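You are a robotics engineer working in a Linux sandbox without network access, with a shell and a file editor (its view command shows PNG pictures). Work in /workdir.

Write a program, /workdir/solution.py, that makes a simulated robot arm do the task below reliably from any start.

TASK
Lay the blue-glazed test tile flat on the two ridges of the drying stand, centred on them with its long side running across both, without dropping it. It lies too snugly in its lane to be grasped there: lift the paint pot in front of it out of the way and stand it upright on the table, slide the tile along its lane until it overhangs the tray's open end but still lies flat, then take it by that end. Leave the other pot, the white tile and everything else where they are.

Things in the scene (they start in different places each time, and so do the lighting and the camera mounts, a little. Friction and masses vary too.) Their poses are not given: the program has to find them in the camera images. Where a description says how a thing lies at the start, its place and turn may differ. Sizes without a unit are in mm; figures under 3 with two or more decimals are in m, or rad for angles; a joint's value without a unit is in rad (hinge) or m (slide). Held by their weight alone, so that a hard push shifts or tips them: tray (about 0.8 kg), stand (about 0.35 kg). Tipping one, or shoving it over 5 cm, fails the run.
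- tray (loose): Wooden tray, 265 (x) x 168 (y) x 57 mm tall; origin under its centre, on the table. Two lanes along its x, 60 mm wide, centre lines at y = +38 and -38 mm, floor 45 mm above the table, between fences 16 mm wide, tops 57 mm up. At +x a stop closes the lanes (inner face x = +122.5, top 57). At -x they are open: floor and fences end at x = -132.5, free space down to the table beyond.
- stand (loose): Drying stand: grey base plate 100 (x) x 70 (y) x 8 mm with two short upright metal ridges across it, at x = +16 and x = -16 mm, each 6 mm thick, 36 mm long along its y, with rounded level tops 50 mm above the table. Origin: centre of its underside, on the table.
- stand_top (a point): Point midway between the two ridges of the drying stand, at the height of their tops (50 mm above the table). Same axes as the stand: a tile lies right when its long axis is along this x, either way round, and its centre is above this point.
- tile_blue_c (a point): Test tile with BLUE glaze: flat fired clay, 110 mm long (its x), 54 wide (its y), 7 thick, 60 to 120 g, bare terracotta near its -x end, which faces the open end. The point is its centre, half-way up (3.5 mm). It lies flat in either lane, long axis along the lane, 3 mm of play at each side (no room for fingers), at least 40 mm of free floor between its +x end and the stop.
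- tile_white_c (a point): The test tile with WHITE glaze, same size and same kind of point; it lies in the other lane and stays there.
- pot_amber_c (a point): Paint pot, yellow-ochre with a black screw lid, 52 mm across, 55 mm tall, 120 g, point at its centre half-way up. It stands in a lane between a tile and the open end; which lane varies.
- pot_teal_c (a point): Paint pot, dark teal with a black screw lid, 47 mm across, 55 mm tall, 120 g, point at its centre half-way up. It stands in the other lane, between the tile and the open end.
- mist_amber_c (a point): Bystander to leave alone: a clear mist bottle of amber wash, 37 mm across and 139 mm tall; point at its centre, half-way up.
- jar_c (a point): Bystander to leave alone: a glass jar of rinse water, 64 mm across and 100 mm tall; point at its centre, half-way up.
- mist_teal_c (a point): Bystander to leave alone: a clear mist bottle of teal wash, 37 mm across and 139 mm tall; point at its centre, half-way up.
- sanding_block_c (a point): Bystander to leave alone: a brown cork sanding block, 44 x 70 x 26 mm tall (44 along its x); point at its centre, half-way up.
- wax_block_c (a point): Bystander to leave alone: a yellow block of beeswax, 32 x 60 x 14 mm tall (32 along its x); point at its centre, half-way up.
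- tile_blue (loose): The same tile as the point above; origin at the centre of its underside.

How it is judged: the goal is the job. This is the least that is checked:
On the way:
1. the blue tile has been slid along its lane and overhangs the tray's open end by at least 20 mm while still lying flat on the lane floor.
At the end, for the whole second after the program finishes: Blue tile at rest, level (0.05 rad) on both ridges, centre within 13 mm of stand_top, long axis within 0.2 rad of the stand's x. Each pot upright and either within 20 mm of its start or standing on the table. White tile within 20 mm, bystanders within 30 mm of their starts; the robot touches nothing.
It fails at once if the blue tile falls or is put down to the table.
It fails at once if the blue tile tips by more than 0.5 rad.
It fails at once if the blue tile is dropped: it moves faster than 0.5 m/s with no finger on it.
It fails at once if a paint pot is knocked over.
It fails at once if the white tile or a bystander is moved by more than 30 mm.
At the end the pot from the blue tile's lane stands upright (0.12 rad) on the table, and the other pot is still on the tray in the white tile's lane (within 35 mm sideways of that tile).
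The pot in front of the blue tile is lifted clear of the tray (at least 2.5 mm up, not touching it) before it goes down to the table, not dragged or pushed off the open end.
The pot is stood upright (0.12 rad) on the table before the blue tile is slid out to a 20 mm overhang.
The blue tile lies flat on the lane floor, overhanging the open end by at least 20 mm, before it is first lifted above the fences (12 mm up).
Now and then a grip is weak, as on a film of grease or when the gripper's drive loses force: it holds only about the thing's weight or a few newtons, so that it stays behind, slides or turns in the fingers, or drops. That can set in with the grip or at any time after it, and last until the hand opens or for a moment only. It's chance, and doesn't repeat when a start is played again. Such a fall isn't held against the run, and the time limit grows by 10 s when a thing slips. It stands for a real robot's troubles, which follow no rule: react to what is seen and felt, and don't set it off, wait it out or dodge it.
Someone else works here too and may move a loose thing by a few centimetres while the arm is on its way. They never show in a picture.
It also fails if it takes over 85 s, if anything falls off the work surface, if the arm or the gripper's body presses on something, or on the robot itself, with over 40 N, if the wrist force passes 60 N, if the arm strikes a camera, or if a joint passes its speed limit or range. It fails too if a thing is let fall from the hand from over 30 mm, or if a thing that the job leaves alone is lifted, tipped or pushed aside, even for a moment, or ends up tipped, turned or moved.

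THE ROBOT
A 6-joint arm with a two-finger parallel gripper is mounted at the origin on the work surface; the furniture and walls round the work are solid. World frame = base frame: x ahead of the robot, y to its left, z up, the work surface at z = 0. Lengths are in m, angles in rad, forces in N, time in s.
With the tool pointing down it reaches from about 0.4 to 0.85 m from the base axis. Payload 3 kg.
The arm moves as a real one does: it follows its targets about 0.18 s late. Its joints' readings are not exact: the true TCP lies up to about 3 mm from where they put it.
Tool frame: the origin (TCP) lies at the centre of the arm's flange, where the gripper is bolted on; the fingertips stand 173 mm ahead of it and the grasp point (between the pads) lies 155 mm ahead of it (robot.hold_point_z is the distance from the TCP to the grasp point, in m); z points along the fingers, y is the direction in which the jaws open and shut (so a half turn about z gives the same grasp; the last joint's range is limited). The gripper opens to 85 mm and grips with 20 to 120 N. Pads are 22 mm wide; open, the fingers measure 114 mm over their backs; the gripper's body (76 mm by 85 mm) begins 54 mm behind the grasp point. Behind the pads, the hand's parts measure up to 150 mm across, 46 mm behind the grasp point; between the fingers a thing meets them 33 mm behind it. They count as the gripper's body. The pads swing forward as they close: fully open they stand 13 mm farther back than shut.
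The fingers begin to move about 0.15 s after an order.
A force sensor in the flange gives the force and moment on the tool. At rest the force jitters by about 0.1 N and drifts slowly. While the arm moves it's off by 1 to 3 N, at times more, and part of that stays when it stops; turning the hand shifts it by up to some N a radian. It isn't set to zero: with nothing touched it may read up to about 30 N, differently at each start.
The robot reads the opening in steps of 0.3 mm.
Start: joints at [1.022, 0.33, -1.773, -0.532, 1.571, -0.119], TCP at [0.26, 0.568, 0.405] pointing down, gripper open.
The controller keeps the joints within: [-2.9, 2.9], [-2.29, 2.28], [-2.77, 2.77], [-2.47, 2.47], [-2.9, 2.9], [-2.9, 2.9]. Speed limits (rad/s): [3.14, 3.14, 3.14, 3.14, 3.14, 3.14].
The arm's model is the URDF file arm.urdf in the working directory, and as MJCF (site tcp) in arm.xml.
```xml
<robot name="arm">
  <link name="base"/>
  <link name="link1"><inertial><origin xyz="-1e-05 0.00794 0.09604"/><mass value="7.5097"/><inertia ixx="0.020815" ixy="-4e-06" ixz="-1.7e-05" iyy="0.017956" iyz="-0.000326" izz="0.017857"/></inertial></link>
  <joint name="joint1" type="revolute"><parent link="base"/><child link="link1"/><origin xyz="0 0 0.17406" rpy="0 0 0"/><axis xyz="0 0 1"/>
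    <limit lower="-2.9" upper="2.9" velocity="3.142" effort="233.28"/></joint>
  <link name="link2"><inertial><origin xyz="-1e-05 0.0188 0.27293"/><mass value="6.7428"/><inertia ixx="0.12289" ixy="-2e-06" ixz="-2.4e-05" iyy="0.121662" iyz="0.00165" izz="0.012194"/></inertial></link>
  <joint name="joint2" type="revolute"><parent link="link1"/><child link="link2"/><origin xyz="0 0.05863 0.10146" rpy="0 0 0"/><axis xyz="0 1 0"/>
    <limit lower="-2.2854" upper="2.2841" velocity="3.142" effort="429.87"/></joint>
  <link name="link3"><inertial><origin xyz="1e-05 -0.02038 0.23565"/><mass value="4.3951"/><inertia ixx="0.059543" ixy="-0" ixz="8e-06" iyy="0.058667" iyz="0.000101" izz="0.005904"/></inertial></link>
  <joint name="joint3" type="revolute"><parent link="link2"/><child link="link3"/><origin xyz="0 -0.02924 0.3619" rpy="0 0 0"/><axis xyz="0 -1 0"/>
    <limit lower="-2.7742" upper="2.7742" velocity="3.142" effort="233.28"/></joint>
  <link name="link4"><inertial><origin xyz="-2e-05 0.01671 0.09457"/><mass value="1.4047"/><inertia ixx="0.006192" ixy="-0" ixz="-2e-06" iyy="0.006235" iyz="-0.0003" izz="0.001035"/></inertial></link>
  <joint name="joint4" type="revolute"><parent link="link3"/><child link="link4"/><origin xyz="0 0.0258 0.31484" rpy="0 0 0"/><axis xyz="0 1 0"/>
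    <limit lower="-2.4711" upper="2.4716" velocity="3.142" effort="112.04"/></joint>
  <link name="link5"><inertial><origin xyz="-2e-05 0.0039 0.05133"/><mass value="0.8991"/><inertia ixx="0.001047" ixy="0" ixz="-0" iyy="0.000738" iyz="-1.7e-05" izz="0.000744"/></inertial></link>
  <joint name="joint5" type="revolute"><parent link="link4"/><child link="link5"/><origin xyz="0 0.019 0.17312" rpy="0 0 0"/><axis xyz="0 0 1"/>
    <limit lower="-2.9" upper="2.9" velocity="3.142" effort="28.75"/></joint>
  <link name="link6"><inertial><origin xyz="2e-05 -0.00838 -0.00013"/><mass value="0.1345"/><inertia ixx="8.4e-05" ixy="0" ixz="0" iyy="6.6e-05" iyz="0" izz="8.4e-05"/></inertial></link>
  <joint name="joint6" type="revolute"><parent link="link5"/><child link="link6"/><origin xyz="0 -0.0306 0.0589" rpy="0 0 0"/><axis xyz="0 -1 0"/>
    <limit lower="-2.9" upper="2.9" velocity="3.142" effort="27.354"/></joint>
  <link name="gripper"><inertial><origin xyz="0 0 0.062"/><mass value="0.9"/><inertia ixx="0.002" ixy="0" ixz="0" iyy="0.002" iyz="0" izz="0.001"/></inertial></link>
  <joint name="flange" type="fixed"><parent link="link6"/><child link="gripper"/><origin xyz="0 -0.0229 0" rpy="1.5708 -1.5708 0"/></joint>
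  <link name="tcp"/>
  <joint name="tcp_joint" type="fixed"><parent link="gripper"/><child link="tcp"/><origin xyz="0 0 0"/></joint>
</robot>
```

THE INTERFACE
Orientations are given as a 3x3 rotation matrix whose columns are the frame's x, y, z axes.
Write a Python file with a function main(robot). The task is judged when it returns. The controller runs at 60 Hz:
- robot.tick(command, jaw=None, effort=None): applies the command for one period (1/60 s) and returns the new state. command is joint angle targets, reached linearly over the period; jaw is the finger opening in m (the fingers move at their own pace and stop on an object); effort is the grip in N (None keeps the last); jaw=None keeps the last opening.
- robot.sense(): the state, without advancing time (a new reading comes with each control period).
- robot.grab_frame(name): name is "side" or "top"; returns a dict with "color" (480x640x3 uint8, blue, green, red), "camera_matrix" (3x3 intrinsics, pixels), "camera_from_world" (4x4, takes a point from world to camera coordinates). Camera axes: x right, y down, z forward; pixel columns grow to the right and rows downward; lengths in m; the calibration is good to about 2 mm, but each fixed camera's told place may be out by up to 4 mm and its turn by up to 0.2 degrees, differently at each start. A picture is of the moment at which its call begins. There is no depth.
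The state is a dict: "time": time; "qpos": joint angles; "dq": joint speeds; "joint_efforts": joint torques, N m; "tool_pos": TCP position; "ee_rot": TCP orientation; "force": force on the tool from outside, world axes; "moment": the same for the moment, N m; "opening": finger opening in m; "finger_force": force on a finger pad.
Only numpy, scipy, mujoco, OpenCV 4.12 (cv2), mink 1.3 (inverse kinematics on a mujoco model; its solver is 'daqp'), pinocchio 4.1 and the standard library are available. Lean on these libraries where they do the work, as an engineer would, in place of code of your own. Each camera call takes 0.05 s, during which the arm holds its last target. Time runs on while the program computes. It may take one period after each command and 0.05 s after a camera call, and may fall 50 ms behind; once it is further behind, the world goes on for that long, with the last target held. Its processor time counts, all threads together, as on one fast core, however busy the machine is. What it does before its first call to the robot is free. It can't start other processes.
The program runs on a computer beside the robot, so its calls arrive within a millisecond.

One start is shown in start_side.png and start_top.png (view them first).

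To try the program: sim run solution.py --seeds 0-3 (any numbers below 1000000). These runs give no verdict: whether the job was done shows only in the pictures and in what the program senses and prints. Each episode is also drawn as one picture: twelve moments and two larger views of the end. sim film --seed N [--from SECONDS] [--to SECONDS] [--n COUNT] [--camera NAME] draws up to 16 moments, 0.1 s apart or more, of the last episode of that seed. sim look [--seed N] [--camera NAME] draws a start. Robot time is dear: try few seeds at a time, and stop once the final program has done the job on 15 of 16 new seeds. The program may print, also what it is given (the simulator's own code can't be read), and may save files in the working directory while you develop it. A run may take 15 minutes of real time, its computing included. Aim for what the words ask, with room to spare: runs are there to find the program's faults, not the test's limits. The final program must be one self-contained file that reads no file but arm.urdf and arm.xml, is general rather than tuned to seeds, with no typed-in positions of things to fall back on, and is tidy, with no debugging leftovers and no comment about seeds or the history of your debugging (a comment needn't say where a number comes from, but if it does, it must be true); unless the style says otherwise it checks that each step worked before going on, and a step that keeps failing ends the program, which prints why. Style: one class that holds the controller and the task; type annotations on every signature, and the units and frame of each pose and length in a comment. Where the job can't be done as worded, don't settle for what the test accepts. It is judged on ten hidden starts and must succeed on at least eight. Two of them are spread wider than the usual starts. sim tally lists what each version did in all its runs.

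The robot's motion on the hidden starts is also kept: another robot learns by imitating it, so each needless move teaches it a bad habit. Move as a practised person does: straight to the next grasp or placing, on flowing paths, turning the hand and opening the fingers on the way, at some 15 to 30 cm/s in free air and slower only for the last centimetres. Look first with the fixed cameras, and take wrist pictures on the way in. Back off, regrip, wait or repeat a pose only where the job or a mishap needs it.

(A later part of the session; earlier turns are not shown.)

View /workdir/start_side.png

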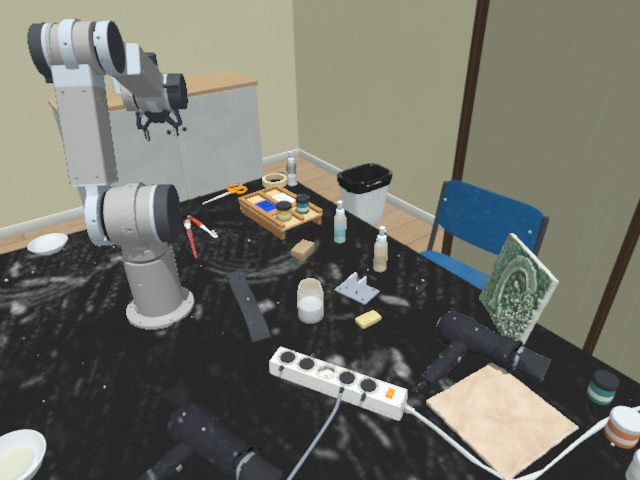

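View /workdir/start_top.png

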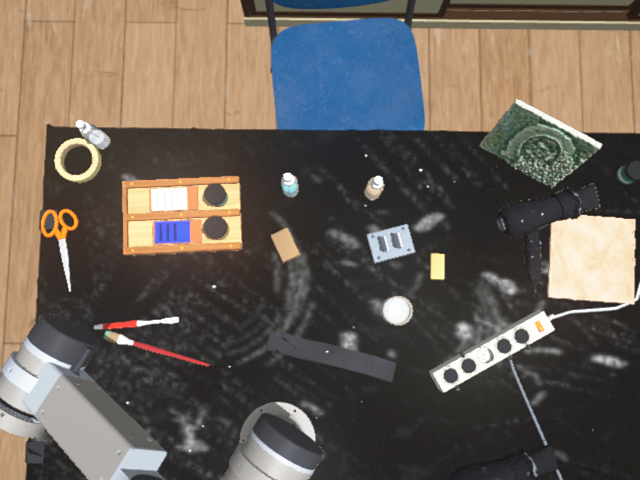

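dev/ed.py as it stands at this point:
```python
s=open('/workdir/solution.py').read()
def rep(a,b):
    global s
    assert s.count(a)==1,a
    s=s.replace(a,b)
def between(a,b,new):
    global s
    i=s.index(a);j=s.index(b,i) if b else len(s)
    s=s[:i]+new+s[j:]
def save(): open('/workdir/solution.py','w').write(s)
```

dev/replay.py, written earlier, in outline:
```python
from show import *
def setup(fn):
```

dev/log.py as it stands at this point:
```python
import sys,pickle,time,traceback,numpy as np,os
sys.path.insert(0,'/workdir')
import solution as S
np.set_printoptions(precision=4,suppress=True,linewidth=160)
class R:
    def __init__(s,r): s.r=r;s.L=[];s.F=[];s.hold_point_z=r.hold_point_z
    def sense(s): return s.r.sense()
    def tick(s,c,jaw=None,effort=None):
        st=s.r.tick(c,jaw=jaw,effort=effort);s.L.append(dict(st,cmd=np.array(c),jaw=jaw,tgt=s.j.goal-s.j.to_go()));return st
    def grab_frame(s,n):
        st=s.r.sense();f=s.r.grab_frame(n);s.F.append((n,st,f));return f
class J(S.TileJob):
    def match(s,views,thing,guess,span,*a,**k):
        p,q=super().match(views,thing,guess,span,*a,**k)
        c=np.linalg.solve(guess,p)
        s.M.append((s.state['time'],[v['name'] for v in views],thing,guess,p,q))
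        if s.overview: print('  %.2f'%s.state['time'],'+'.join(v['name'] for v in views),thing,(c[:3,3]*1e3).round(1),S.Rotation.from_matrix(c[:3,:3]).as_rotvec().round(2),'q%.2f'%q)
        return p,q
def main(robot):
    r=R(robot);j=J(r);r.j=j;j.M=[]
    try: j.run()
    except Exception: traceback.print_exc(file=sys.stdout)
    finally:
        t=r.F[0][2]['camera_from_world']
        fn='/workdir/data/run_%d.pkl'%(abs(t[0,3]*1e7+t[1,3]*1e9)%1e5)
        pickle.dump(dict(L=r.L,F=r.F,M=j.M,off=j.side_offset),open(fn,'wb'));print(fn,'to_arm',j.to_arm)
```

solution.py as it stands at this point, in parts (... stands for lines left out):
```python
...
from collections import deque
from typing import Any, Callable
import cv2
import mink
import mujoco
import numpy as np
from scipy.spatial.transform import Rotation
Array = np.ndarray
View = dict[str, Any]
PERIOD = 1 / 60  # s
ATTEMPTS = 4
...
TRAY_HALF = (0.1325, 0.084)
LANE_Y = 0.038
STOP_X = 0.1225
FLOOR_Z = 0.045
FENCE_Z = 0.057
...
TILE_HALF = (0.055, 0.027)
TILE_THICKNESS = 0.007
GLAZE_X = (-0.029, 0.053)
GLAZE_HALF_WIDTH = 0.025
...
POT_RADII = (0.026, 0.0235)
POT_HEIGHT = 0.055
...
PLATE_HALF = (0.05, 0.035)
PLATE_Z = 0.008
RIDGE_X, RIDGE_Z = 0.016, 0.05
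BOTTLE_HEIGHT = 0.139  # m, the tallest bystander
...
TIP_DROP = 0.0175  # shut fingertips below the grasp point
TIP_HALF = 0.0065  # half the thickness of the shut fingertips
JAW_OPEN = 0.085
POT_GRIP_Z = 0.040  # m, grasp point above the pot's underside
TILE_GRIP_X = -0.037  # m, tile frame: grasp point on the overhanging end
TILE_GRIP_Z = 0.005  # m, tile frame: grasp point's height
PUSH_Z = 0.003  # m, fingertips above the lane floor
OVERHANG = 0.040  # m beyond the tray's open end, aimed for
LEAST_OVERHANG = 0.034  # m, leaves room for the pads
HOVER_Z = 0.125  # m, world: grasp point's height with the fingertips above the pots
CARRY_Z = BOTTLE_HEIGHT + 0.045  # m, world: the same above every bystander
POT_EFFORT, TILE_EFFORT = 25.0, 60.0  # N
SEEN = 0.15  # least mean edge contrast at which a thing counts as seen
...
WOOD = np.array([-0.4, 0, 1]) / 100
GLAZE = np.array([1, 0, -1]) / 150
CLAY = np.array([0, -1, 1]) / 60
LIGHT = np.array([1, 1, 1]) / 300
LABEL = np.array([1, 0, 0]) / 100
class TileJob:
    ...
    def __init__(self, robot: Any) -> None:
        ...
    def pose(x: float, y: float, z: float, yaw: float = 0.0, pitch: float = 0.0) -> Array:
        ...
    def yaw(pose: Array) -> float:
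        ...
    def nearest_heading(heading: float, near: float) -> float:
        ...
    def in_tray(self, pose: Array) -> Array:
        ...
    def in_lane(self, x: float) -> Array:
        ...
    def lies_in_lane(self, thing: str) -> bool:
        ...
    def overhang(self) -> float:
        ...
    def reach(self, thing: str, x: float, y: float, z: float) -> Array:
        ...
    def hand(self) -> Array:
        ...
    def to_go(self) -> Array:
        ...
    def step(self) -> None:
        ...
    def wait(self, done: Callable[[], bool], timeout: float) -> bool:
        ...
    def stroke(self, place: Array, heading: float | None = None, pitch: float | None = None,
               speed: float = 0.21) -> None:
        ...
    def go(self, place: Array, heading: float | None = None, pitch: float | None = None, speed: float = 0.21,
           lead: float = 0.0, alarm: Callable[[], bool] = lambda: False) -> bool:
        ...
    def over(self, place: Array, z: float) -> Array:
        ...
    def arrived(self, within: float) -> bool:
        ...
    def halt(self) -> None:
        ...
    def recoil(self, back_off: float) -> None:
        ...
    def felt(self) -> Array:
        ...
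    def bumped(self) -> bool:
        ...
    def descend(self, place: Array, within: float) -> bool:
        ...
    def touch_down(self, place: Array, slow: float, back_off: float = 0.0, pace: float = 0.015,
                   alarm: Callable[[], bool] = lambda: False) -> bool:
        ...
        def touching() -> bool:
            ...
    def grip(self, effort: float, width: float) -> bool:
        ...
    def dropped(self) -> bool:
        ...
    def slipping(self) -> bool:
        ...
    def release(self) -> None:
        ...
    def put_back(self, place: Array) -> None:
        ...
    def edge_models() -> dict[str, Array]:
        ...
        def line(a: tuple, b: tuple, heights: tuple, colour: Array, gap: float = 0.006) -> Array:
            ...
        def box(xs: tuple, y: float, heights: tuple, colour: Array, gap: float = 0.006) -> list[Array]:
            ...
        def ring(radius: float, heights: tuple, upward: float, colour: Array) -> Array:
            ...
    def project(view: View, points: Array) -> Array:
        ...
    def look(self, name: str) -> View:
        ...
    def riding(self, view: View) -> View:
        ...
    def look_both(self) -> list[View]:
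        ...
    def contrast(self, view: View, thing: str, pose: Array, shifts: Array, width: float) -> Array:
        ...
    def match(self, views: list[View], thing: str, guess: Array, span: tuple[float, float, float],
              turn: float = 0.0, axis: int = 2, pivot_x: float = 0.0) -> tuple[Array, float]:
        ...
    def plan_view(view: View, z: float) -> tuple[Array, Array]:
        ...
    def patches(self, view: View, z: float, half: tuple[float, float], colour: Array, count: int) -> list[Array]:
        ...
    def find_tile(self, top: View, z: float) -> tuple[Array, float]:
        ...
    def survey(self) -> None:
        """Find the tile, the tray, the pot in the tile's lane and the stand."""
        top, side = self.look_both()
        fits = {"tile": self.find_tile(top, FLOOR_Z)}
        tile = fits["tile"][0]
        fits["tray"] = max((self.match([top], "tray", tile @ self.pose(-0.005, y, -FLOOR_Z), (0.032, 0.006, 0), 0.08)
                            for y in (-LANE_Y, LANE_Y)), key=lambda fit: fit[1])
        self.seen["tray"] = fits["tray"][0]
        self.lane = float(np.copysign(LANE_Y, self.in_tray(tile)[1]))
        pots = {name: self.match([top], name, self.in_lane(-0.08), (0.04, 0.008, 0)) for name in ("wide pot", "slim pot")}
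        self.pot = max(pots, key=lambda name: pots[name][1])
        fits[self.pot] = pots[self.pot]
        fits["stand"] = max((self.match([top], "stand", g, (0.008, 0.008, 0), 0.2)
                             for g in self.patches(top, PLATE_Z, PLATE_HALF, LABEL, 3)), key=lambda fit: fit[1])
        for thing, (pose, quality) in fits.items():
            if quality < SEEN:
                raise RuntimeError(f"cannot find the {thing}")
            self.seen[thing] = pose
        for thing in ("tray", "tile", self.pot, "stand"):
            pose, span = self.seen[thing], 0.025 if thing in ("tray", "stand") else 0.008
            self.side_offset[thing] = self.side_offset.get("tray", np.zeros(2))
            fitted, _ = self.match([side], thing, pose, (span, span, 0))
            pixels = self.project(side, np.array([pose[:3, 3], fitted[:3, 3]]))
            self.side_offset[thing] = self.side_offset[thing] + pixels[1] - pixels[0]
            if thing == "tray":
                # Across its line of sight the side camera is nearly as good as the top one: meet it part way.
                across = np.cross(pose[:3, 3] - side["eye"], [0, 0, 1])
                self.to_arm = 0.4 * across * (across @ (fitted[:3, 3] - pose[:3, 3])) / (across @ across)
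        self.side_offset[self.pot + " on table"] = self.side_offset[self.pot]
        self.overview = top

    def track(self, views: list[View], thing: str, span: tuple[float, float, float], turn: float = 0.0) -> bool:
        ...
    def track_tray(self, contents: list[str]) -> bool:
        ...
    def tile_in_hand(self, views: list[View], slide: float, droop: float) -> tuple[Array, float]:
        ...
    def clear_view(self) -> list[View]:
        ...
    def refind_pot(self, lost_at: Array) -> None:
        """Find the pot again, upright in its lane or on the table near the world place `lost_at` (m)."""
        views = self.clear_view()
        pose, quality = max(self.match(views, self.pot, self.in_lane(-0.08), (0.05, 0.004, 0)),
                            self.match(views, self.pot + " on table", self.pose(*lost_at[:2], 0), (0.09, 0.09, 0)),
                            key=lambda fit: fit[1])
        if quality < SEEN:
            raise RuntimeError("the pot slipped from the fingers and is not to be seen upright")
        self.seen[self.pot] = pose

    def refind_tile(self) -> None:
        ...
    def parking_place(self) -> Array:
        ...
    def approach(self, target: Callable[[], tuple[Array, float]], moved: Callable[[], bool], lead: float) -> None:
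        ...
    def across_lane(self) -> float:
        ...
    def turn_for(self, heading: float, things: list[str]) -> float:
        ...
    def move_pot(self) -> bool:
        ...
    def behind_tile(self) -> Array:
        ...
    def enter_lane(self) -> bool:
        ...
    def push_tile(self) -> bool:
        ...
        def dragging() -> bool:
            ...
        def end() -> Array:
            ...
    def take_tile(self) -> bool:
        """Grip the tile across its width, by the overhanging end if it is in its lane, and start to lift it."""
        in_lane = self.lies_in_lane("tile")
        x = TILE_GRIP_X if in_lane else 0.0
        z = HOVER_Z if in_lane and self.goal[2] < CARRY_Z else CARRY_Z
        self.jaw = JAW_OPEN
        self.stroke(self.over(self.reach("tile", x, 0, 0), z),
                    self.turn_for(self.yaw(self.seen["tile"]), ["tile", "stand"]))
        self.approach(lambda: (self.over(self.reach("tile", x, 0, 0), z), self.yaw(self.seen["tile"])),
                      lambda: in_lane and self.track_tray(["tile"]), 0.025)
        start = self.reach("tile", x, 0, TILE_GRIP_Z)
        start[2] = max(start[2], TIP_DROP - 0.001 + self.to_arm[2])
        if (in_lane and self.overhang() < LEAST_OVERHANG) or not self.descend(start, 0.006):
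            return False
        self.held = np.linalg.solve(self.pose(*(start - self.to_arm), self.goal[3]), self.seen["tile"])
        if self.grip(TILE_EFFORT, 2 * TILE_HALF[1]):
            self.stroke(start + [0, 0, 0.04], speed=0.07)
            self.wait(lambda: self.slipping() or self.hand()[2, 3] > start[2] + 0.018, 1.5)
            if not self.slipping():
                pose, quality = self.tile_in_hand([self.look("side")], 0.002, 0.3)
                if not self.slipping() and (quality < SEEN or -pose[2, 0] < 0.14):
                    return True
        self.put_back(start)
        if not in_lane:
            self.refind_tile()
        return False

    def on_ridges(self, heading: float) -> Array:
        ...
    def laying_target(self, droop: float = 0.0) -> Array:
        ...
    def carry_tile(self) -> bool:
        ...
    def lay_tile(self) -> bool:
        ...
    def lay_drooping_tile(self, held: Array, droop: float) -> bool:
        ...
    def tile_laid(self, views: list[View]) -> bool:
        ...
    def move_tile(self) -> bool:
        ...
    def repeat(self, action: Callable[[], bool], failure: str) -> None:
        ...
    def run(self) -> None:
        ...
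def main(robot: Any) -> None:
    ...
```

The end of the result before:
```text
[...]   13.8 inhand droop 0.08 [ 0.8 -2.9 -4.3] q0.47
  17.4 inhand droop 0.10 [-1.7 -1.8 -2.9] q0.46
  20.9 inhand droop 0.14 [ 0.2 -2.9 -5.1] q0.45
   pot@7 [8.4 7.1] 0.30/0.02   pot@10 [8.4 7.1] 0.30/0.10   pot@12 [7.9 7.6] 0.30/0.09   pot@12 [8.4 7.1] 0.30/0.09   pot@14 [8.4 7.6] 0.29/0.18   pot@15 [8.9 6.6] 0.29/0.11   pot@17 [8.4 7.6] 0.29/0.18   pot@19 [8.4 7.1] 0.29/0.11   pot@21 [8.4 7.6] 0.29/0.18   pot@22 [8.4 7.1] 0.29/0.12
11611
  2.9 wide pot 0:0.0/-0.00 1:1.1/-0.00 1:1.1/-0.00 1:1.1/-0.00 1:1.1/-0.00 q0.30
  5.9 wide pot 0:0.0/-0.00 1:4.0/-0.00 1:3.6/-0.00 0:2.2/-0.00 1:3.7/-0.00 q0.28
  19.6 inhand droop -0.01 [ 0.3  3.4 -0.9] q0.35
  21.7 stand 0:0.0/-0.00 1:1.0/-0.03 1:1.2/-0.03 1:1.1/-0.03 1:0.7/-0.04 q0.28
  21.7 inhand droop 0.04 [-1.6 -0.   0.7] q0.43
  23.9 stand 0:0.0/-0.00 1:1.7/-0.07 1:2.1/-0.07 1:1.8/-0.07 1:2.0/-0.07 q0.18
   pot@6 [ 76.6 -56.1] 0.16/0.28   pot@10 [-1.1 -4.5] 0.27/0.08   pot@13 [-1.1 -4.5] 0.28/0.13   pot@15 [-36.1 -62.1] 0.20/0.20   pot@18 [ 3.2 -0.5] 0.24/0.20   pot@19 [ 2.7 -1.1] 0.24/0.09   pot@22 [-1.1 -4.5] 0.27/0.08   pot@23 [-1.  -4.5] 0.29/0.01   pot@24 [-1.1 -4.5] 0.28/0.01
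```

```bash
cd /workdir; cat > dev/edit4.py <<'E'
from ed import *
rep('start[2] + 0.018, 1.5','start[2] + 0.023, 1.5')
rep('start + [0, 0, 0.04], speed=0.07','start + [0, 0, 0.05], speed=0.075')
rep('-pose[2, 0] < 0.14','-pose[2, 0] < 0.18')
between('        pose, quality = max(self.match(views, self.pot, self.in_lane(-0.08)','        if quality < SEEN:\n            raise RuntimeError("the pot','''        pose, quality = self.match(views, self.pot, self.in_lane(-0.08), (0.05, 0.004, 0))
        if quality < SEEN:
            pose, quality = self.match(views, self.pot + " on table", self.pose(*lost_at[:2], 0), (0.09, 0.09, 0))
''')
save()
E
python dev/edit4.py
cat > dev/log.py <<'E'
import sys,pickle,time,traceback,numpy as np,os
sys.path.insert(0,'/workdir')
import solution as S
np.set_printoptions(precision=4,suppress=True,linewidth=160)
class R:
    def __init__(s,r): s.r=r;s.L=[];s.F=[];s.hold_point_z=r.hold_point_z;s.weak=False;s.firm=False
    def sense(s): return s.r.sense()
    def tick(s,c,jaw=None,effort=None):
        st=s.r.tick(c,jaw=jaw,effort=effort);s.L.append(dict(st,cmd=np.array(c),jaw=jaw,tgt=s.j.goal-s.j.to_go()))
        w=jaw==0 and st['opening']>.04 and st['finger_force']<.4*effort and s.firm
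        s.firm=jaw==0 and st['opening']>.04 and (s.firm or st['finger_force']>.6*effort)
        if w!=s.weak: print('  WEAK' if w else '  weak over','%.2f'%st['time'],s.j.hand()[:3,3],'open %.1f'%(st['opening']*1e3))
        s.weak=w
        return st
    def grab_frame(s,n):
        st=s.r.sense();f=s.r.grab_frame(n);s.F.append((n,st,f));return f
class J(S.TileJob):
    def match(s,views,thing,guess,span,*a,**k):
        p,q=super().match(views,thing,guess,span,*a,**k)
        s.M.append((s.state['time'],[v['name'] for v in views],thing,guess,p,q));return p,q
    def last(s,g=None):
        t,n,th,guess,p,q=s.M[-1];c=np.linalg.solve(guess if g is None else g,p)
        return '%.1f %s %s rot %s q%.2f'%(t,th,(c[:3,3]*1e3).round(1),S.Rotation.from_matrix(c[:3,:3]).as_rotvec().round(2),q)
    def track(s,v,thing,*a):
        m=super().track(v,thing,*a)
        if m or s.M[-1][5]<.2: print('  MOVED' if m else '  lowq',s.last())
        return m
    def tile_in_hand(s,*a):
        r=super().tile_in_hand(*a);print('  inhand',s.last(s.held));return r
    def push_tile(s):
        r=super().push_tile();print('  push',r,s.last());return r
    def tile_laid(s,v):
        r=super().tile_laid(v);print('  laid',r,s.last())
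        if r:
            s.match(v,'tray',s.tray0,(.06,.06,0),.1);print('  end',s.last())
        return r
    def survey(s):
        super().survey();s.tray0=s.seen['tray']
def main(robot):
    r=R(robot);j=J(r);r.j=j;j.M=[]
    try: j.run()
    except Exception: traceback.print_exc(file=sys.stdout)
    finally:
        t=r.F[0][2]['camera_from_world']
        fn='/workdir/data/run_%d.pkl'%(abs(t[0,3]*1e7+t[1,3]*1e9)%1e5)
        pickle.dump(dict(L=r.L,F=r.F,M=j.M,off=j.side_offset,to_arm=j.to_arm),open(fn,'wb'));print(fn,'to_arm',j.to_arm)
E
dev/s "
from replay import *
for fn in (89979,61612,53104,11611):
  d,j,view=setup(fn);L=d['L']
  g=[k for k in range(1,len(L)) if L[k]['finger_force']<10<L[k-1]['finger_force'] and L[k]['tool_pos'][2]<.2 and L[k]['opening']>.04][0]
  g0=[k for k in range(1,len(L)) if L[k]['finger_force']>10][0]
  h=lambda k:(L[k]['tool_pos']+L[k]['ee_rot'][:,2]*.1547)
  print((h(g)-j.parking_place())*1e3,(h(g0)-j.reach(j.pot,0,0,0))*1e3,j.to_arm*1e3)
"; sim run dev/log.py --seeds 4-11 | grep -v drawn
```

```text
[ 0.4 -0.3 39.8] [ 0.9 -0.  40.4] [-2.1  1.1 -0. ]
[ 1.  -0.5 40.2] [ 1.  -0.2 40.5] [ 2.7 -1.6  0. ]
[ 0.6 -0.1 40.1] [ 0.4 -0.1 40.5] [-1.7  1.  -0. ]
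[-0.4  0.2 40. ] [ 0.4 -0.2 40.5] [-0.2  0.1 -0. ]
seed 4: ran (17.52 s, 0.37 s of it while the program computed)
  peaks (forces smoothed over 0.04 s; joint_speed as a share of its limit): {'wrist_N': 11.63, 'joint_speed': 0.7}
  printed:
      push True 8.2 tile [-1.6 -2.7  0. ] rot [ 0.   -0.   -0.01] q0.46
      inhand 11.7 tile [-0.5  0.  -0.9] rot [-0.    0.03 -0.  ] q0.40
      inhand 14.2 tile [4.9 1.1 0.7] rot [ 0.   -0.11 -0.  ] q0.42
      laid True 16.1 tile [ 2.1 -0.   0. ] rot [ 0.    0.   -0.06] q0.39
      end 16.2 tray [-0.5  0.5  0. ] rot [0. 0. 0.] q0.40
    The tile lies on the stand.
    /workdir/data/run_84117.pkl to_arm [0.0002 0.0016 0.    ]
seed 5: ran (17.32 s, 0.38 s of it while the program computed)
  peaks (forces smoothed over 0.04 s; joint_speed as a share of its limit): {'wrist_N': 26.11, 'joint_speed': 0.54}
  printed:
      push True 8.0 tile [-1.1 -3.7  0. ] rot [ 0.    0.   -0.02] q0.47
      inhand 11.5 tile [ 2.7  0.  -2.3] rot [ 0.   -0.02  0.  ] q0.42
      inhand 13.9 tile [ 2.8 -0.  -1.4] rot [-0.   -0.03 -0.  ] q0.42
      laid True 15.9 tile [ 1.1 -1.6  0. ] rot [ 0.    0.   -0.05] q0.40
      end 15.9 tray [ 0. -0.  0.] rot [0. 0. 0.] q0.54
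    The tile lies on the stand.
    /workdir/data/run_21970.pkl to_arm [-0.0015  0.0019  0.    ]
seed 6: ran (17.4 s, 0.37 s of it while the program computed)
  peaks (forces smoothed over 0.04 s; joint_speed as a share of its limit): {'wrist_N': 25.92, 'joint_speed': 0.54}
  printed:
      push True 8.3 tile [-1.6 -3.2  0. ] rot [ 0. -0.  0.] q0.47
      inhand 11.8 tile [0.8 1.6 1.7] rot [-0.   -0.06 -0.  ] q0.41
      inhand 14.0 tile [ 0.7 -2.9  0.2] rot [ 0.    0.02 -0.  ] q0.45
      laid True 16.0 tile [ 1.1 -3.9  0. ] rot [ 0.    0.   -0.04] q0.41
      end 16.1 tray [ 0. -0.  0.] rot [ 0.  0. -0.] q0.42
    The tile lies on the stand.
    /workdir/data/run_55182.pkl to_arm [0.0006 0.0013 0.    ]
seed 7: ran (17.24 s, 0.44 s of it while the program computed)
  peaks (forces smoothed over 0.04 s; joint_speed as a share of its limit): {'wrist_N': 11.96, 'joint_speed': 0.54}
  printed:
      push True 8.9 tile [ 1.1 -3.2  0. ] rot [ 0.   -0.   -0.01] q0.45
      inhand 12.4 tile [ 0.5  1.1 -0.8] rot [ 0.    0.02 -0.  ] q0.35
      inhand 13.8 tile [ 1.5 -2.1 -1.4] rot [-0.    0.02 -0.  ] q0.40
      laid True 15.9 tile [ 0.5 -3.4  0. ] rot [ 0.    0.   -0.05] q0.38
      end 15.9 tray [ 0. -0.  0.] rot [0. 0. 0.] q0.40
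    The tile lies on the stand.
    /workdir/data/run_40.pkl to_arm [-0.0021  0.0002 -0.    ]
seed 8: ran (20.48 s, 0.57 s of it while the program computed)
  peaks (forces smoothed over 0.04 s; joint_speed as a share of its limit): {'wrist_N': 16.93, 'joint_speed': 0.55}
  printed:
      lowq 2.6 slim pot [-0.6  1.1  0. ] rot [ 0.  0. -0.] q0.18
      push False 6.9 tile [-0.5 -0.   0. ] rot [ 0.  0. -0.] q0.31
    8.2 s: the tile was not laid on the stand
      MOVED 8.8 tile [-22.3  -1.6   0. ] rot [ 0.  0. -0.] q0.36
      push True 11.7 tile [-1.1 -3.2 -0. ] rot [-0.    0.   -0.01] q0.38
      inhand 15.2 tile [ 1.1 -1.5 -2.9] rot [-0.  0.  0.] q0.32
      inhand 17.1 tile [ 1.2 -2.9 -1.5] rot [0.   0.01 0.  ] q0.41
      laid True 19.1 tile [-0.5 -3.4  0. ] rot [ 0.    0.   -0.03] q0.42
      end 19.1 tray [ 0. -0.  0.] rot [ 0.  0. -0.] q0.38
    The tile lies on the stand.
    /workdir/data/run_5857.pkl to_arm [ 0.001   0.0004 -0.    ]
seed 9: ran (18.08 s, 0.38 s of it while the program computed)
  peaks (forces smoothed over 0.04 s; joint_speed as a share of its limit): {'wrist_N': 23.9, 'joint_speed': 0.56}
  printed:
      push True 9.5 tile [ 3.4 -1.6 -0. ] rot [ 0.   -0.    0.02] q0.37
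      inhand 13.0 tile [ 0.7 -1.5 -2.5] rot [ 0.    0.01 -0.  ] q0.36
      inhand 14.7 tile [ 0.5 -4.  -2.9] rot [-0.    0.03  0.  ] q0.41
      laid True 16.7 tile [-2.1 -1.6  0. ] rot [ 0.    0.   -0.01] q0.41
      end 16.7 tray [ 0. -0.  0.] rot [ 0.  0. -0.] q0.39
    The tile lies on the stand.
    /workdir/data/run_27524.pkl to_arm [-0.0037 -0.0006 -0.    ]
seed 10: ran (17.59 s, 0.39 s of it while the program computed)
  peaks (forces smoothed over 0.04 s; joint_speed as a share of its limit): {'wrist_N': 26.98, 'joint_speed': 0.54}
  printed:
      push True 9.1 tile [ 2.1 -2.7 -0. ] rot [ 0. -0.  0.] q0.45
      inhand 12.6 tile [2.1 1.3 0.4] rot [ 0.   -0.08 -0.  ] q0.33
      inhand 14.2 tile [ 0.4 -2.3 -1.4] rot [-0.    0.03 -0.  ] q0.35
      laid True 16.2 tile [ 1.1 -2.1  0. ] rot [ 0.    0.   -0.05] q0.39
      end 16.2 tray [-0.5 -0.   0. ] rot [ 0.  0. -0.] q0.39
    The tile lies on the stand.
    /workdir/data/run_74298.pkl to_arm [-0.0015 -0.0012 -0.    ]
seed 11: ran (18.19 s, 0.44 s of it while the program computed)
  peaks (forces smoothed over 0.04 s; joint_speed as a share of its limit): {'wrist_N': 19.8, 'joint_speed': 0.7}
  printed:
      push True 9.1 tile [-4.4 -3.2  0. ] rot [0.   0.   0.01] q0.44
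      inhand 12.6 tile [-1.5  1.3 -4.5] rot [ 0.    0.06 -0.  ] q0.38
      inhand 14.8 tile [ 4.7  0.  -1.4] rot [ 0. -0.  0.] q0.43
      laid True 16.8 tile [ 2.6 -2.3  0. ] rot [ 0.    0.   -0.05] q0.41
      end 16.8 tray [ 0. -0.  0.] rot [0. 0. 0.] q0.48
    The tile lies on the stand.
    /workdir/data/run_62236.pkl to_arm [0.0022 0.0037 0.    ]
8 run
```

```bash
cd /workdir; dev/s "plot(5857,5,12.5);plot(21970,out='z4')"; ls -t pics | head -12
```

View /workdir/pics/z2.png

View /workdir/pics/z4.png

```text
z4.png
z2.png
film_26_11.png
film_26_10.png
film_26_9.png
film_26_8.png
film_26_7.png
film_26_6.png
film_26_5.png
film_26_4.png
z.png
film_18_3.png
```

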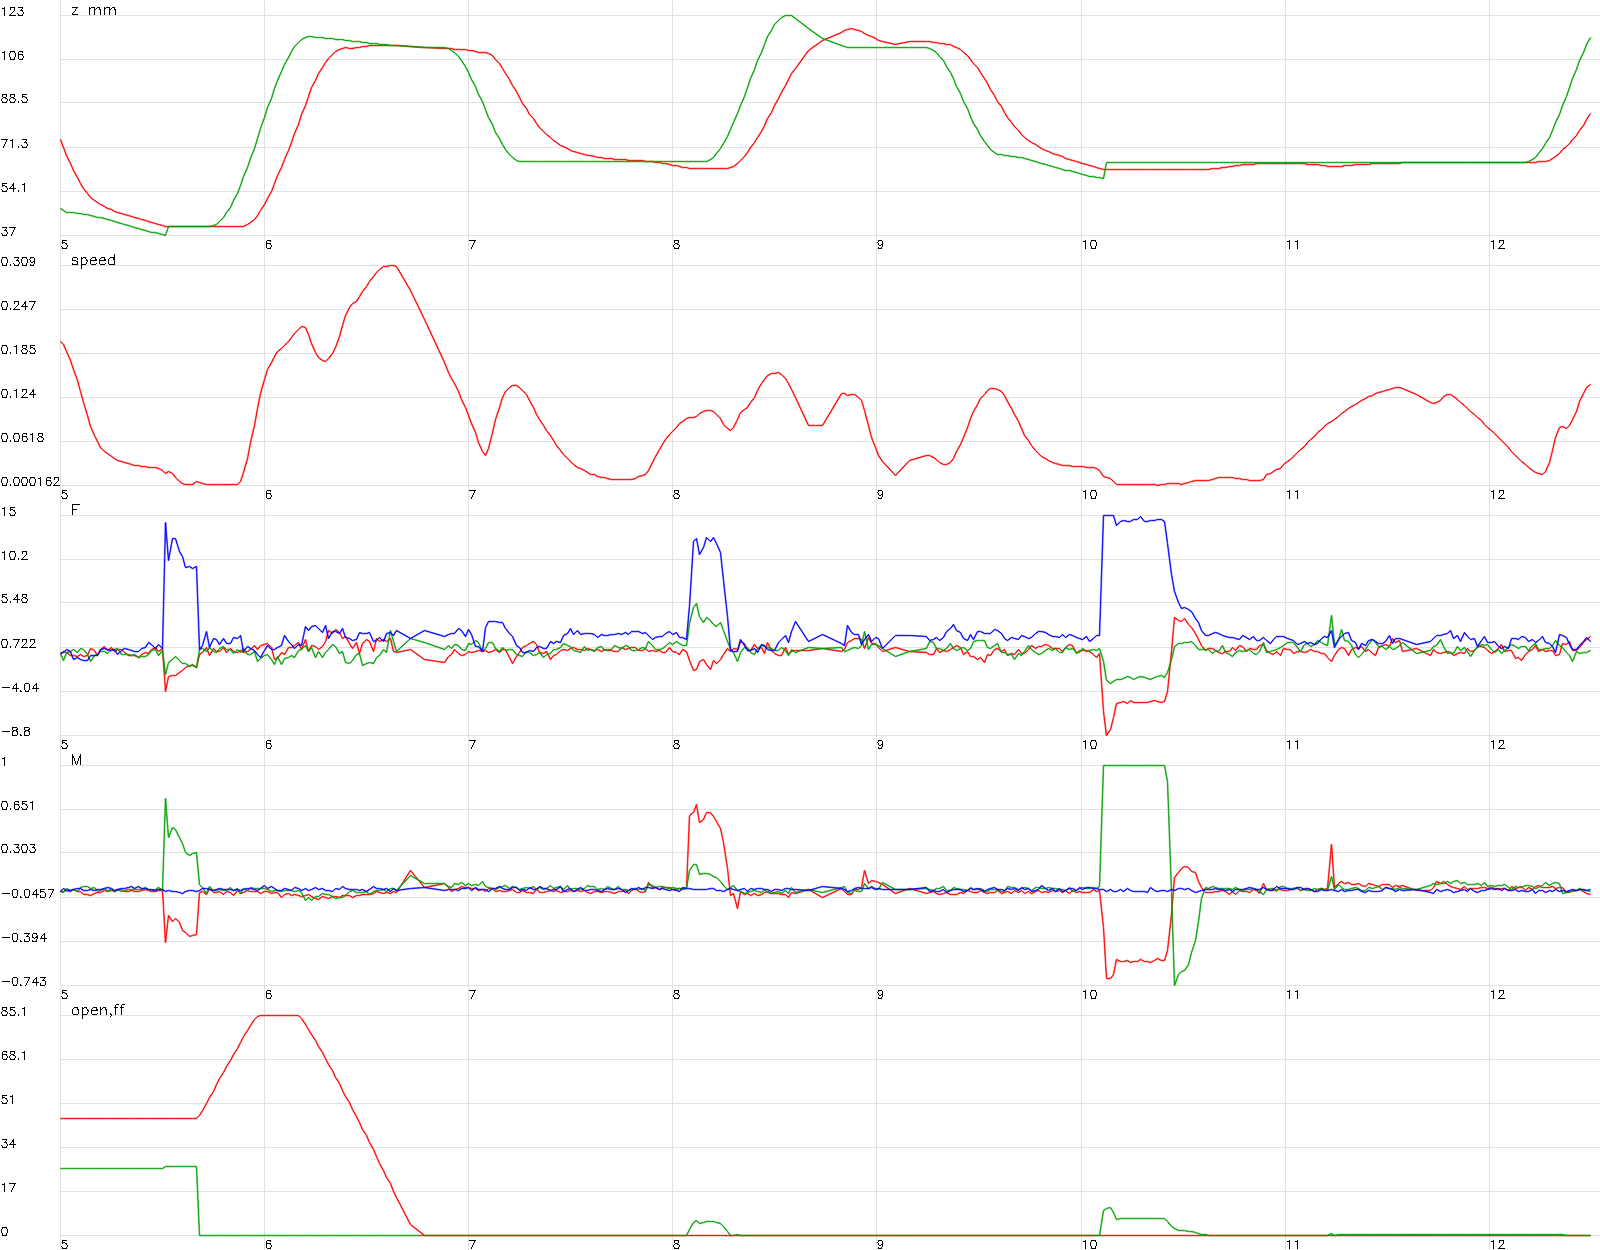

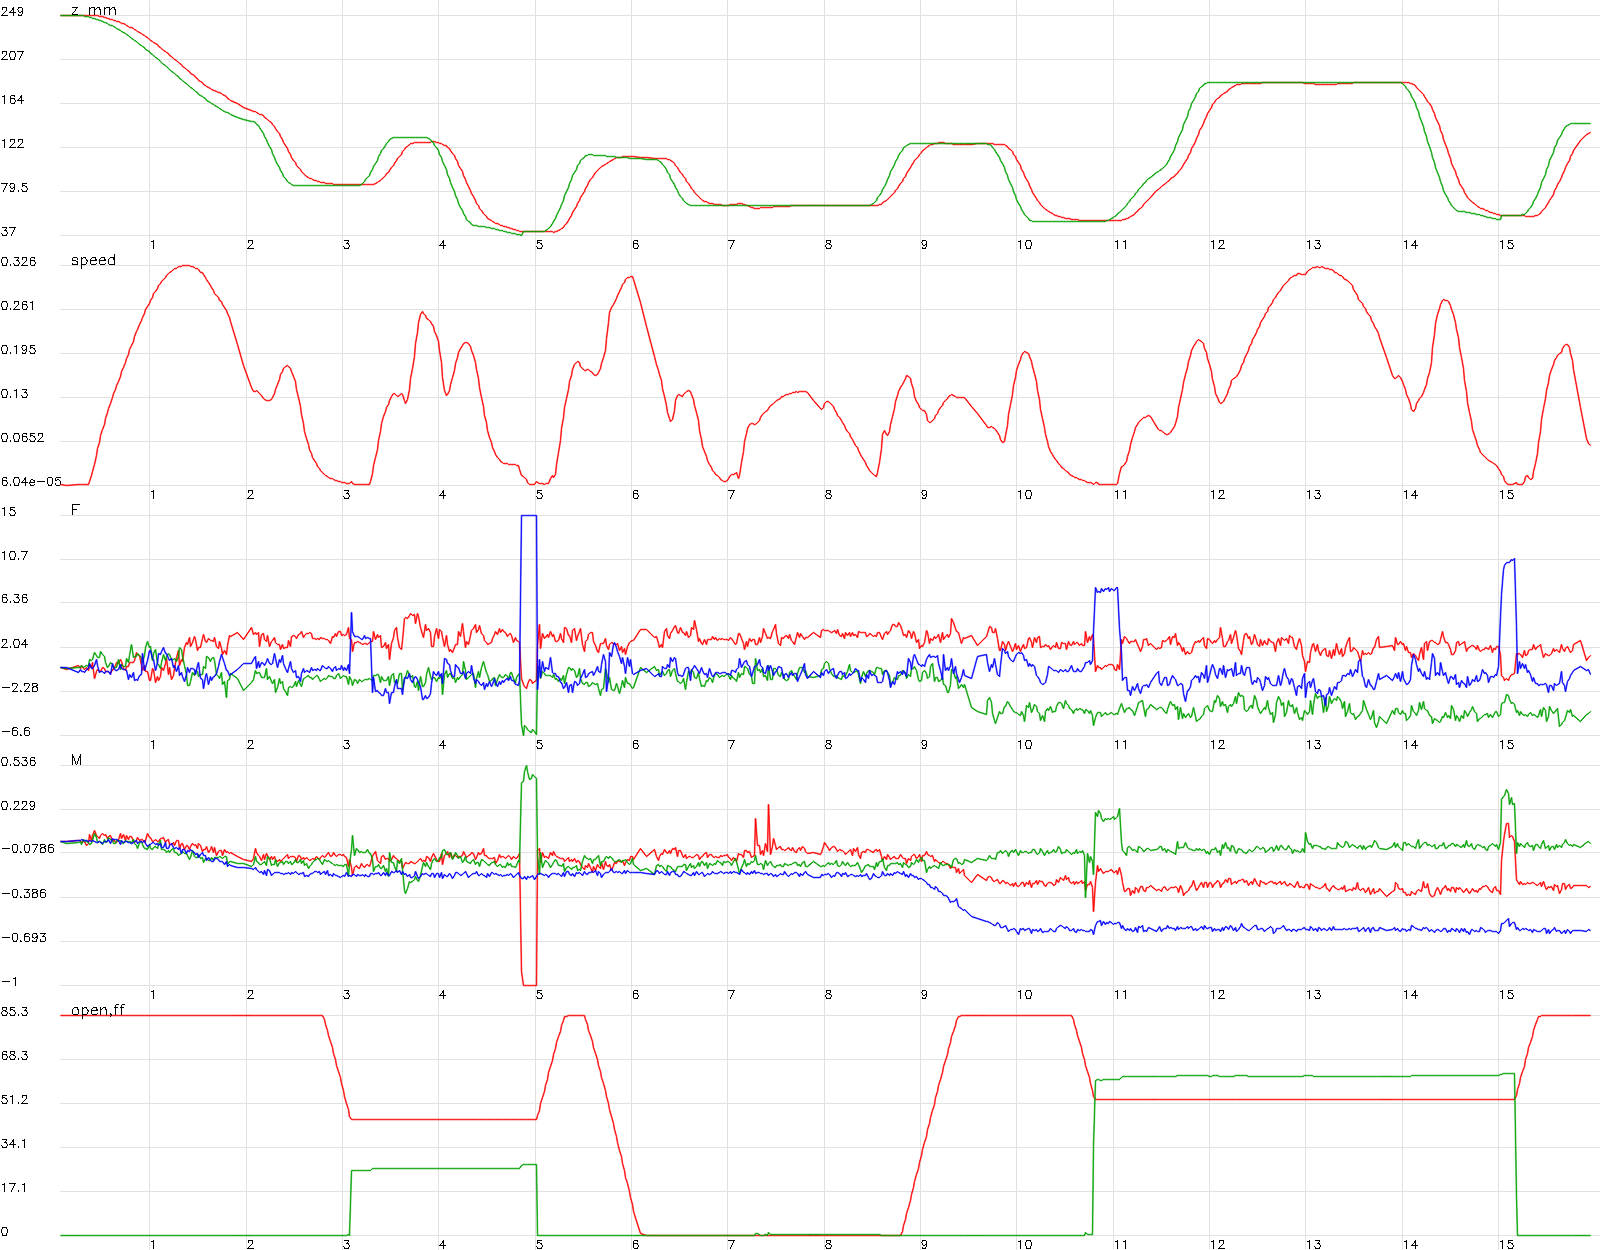

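```bash
cd /workdir; dev/s "
for fn in (84117,21970,55182,40,5857,27524,74298,62236):
  L=pickle.load(open(f'data/run_{fn}.pkl','rb'))['L']
  ks=[k for k,s in enumerate(L) if s['opening']<.003 and abs(s['tgt'][2]-.0655)<.0002]
  ks=[k for k in ks if k-ks[0]<150]
  z=np.array([(L[k]['tool_pos']+L[k]['ee_rot'][:,2]*.1547)[2] for k in ks])*1e3-62.5
  print(fn,z[15::5].round(1))
  if fn in(5857,21970):
    for k in ks[15:75:3]:
      s=L[k];print('    %.2f'%s['time'],((s['cmd']-L[ks[0]]['cmd'])*1e3).round(1)[:4],((s['qpos']-L[ks[0]]['cmd'])*1e3).round(1)[:4],s['joint_efforts'][:4].round(1))
"
```

```text
84117 [5.4 4.4 4.6 4.5 1.8 0.1 0.1 0.9 1.7 2.  2.  2.1 2.1 2.3 2.5 2.7 2.8 2.9 2.9]
21970 [4.3 3.4 3.6 4.6 3.1 0.5 0.7 1.3 1.9 2.3 2.5 2.6 2.7 2.8 2.9 2.9 3.  3.  3. ]
    6.86 [-0.2  0.2 -0.4 -0.6] [-0.5 -7.1 -2.8  8.6] [ 15.6 -13.4  29.8 -13.2]
    6.91 [-1.3 -0.5 -2.5 -2. ] [-0.4 -4.4 -2.1  5.6] [ 15.3 -13.1  29.5 -13.3]
    6.96 [-3.4 -2.  -6.4 -4.4] [-0.4 -2.9 -2.   3.4] [ 13.4 -13.1  28.3 -13.4]
    7.01 [ -6.4  -4.  -12.   -8. ] [-0.4 -2.2 -2.   1.4] [  8.6 -13.3  22.2 -13.7]
    7.06 [-10.4  -6.6 -19.3 -12.7] [-0.4 -2.2 -2.  -1. ] [  0.3 -18.1  10.6 -13.6]
    7.11 [-15.2  -9.8 -28.1 -18.3] [-0.4 -2.2 -2.  -3.9] [-11.9 -29.3  -5.1 -13.7]
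    7.16 [-20.9 -13.4 -38.3 -24.9] [-0.6 -2.2 -5.8 -7.8] [-17.6 -45.6  -4.6 -13.2]
    7.21 [-27.5 -17.5 -49.9 -32.3] [ -3.4  -2.2 -13.2 -12.1] [-17.9 -67.7  -3.7 -13.8]
    7.26 [-34.8 -22.  -62.5 -40.6] [ -8.3  -3.  -22.6 -17.1] [-17.3 -75.3  -2.8 -14.3]
    7.31 [-42.9 -26.7 -76.1 -49.4] [-14.4  -6.3 -33.  -23.3] [-17.7 -72.4  -4.  -13.8]
    7.36 [-51.7 -31.7 -90.6 -58.9] [-21.6 -10.9 -44.5 -30.5] [-17.  -71.8  -3.9 -13.9]
    7.41 [ -61.1  -36.8 -105.6  -68.8] [-29.5 -16.1 -56.9 -38.2] [-17.1 -71.2  -4.1 -14. ]
    7.46 [ -71.1  -42.  -121.1  -79.1] [-38.  -21.5 -70.3 -46.7] [-17.1 -70.6  -4.3 -14. ]
    7.51 [ -81.5  -47.1 -136.8  -89.7] [-47.1 -27.1 -84.4 -55.7] [-17.1 -70.2  -4.4 -14. ]
    7.56 [ -92.3  -52.3 -152.6 -100.4] [-56.7 -32.7 -99.1 -65.3] [-17.1 -69.7  -4.6 -14. ]
    7.61 [-103.3  -57.3 -168.4 -111.1] [ -66.7  -38.2 -114.3  -75.2] [-17.  -69.2  -4.7 -14. ]
    7.66 [-114.6  -62.1 -183.8 -121.7] [ -77.1  -43.6 -129.6  -85.4] [-17.  -68.6  -4.8 -14. ]
    7.71 [-125.8  -66.8 -198.9 -132.1] [ -87.6  -48.8 -145.   -95.7] [-17.  -68.2  -4.9 -14. ]
    7.76 [-137.   -71.1 -213.4 -142.2] [ -98.4  -53.8 -160.4 -106.2] [-16.9 -67.8  -5.  -13.9]
    7.81 [-147.9  -75.2 -227.1 -152. ] [-109.4  -58.6 -175.6 -116.6] [-16.9 -67.3  -5.1 -13.9]
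55182 [4.2 3.4 3.4 4.3 3.8 1.1 0.6 1.1 1.7 2.2 2.5 2.7 2.8 2.9 3.  3.  3.  3.  3.  3. ]
40 [4.8 3.8 3.6 4.4 4.3 1.8 0.5 0.9 1.6 2.1 2.5 2.7 2.8 2.9 3.  3.  3.  3.  3.  3. ]
5857 [7.6 5.6 4.5 3.9 3.5 2.8 1.7 0.4 8.9]
    7.50 [ 0.   0.4  0.  -0.4] [-0.1 -9.2  1.5  6.6] [ 15.5 -14.4  -0.6 -13.3]
    7.55 [ 0.   0.4  0.  -0.4] [-0.1 -6.1  1.1  4. ] [ 15.5 -14.   -0.8 -13.3]
    7.60 [-0.1  0.3 -0.  -0.4] [-0.1 -4.   0.9  2.3] [ 15.5 -13.7  -0.9 -13.3]
    7.65 [-1.   0.1 -0.7 -0.8] [-0.  -2.7  0.7  1.3] [ 15.2 -13.6  -1.1 -13.3]
    7.70 [-3.2 -0.4 -2.  -1.6] [-0.  -1.8  0.4  0.6] [ 13.2 -13.5  -1.2 -13.4]
    7.75 [-6.4 -1.2 -4.1 -2.9] [-0.  -1.3 -0.   0. ] [  8.2 -13.5  -1.3 -13.4]
    7.80 [-10.8  -2.2  -6.8  -4.6] [-0.  -1.2 -0.9 -0.7] [ -0.7 -13.6  -1.5 -13.4]
    7.85 [-16.3  -3.4 -10.1  -6.7] [-0.  -1.1 -2.3 -1.7] [-14.1 -17.1  -1.7 -13.4]
    7.90 [-22.8  -4.9 -14.   -9.1] [-0.8 -1.2 -4.2 -3. ] [-18.8 -22.5  -1.7 -13.4]
    7.95 [-30.3  -6.5 -18.3 -11.9] [-4.3 -1.1 -6.7 -4.5] [-18.1 -30.3  -1.8 -13.5]
    8.00 [-38.6  -8.2 -23.  -14.8] [-9.7 -1.1 -9.7 -6.5] [-17.8 -40.5  -1.9 -13.5]
    8.05 [-47.8 -10.  -28.  -18. ] [-16.6  -1.2 -13.3  -8.7] [-17.5 -53.1  -2.  -13.5]
    8.10 [-57.8 -11.9 -33.2 -21.3] [-24.4  -1.2 -17.1 -11.6] [-19.4 -68.3  -4.4 -12.1]
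    8.15 [-68.4 -13.9 -38.5 -24.6] [-32.8  -2.  -20.8 -15.6] [-19.2 -66.6  -5.6 -10.8]
27524 [4.1 3.4 3.1 3.5 4.1 3.8 1.3 0.5 0.7 1.4 2.  2.4 2.8 2.9 2.9 3.  3.  3.  3. ]
74298 [4.1 3.3 3.3 4.  4.3 1.9 0.4 0.8 1.5 2.1 2.4 2.7 2.8 2.9 3.  3.  3.  3.  3. ]
62236 [4.3 3.4 4.  4.7 2.  0.5 0.9 1.5 1.9 1.9 2.  2.  2.  2.  2.1 2.2 2.4 2.6 2.8 2.9]
```

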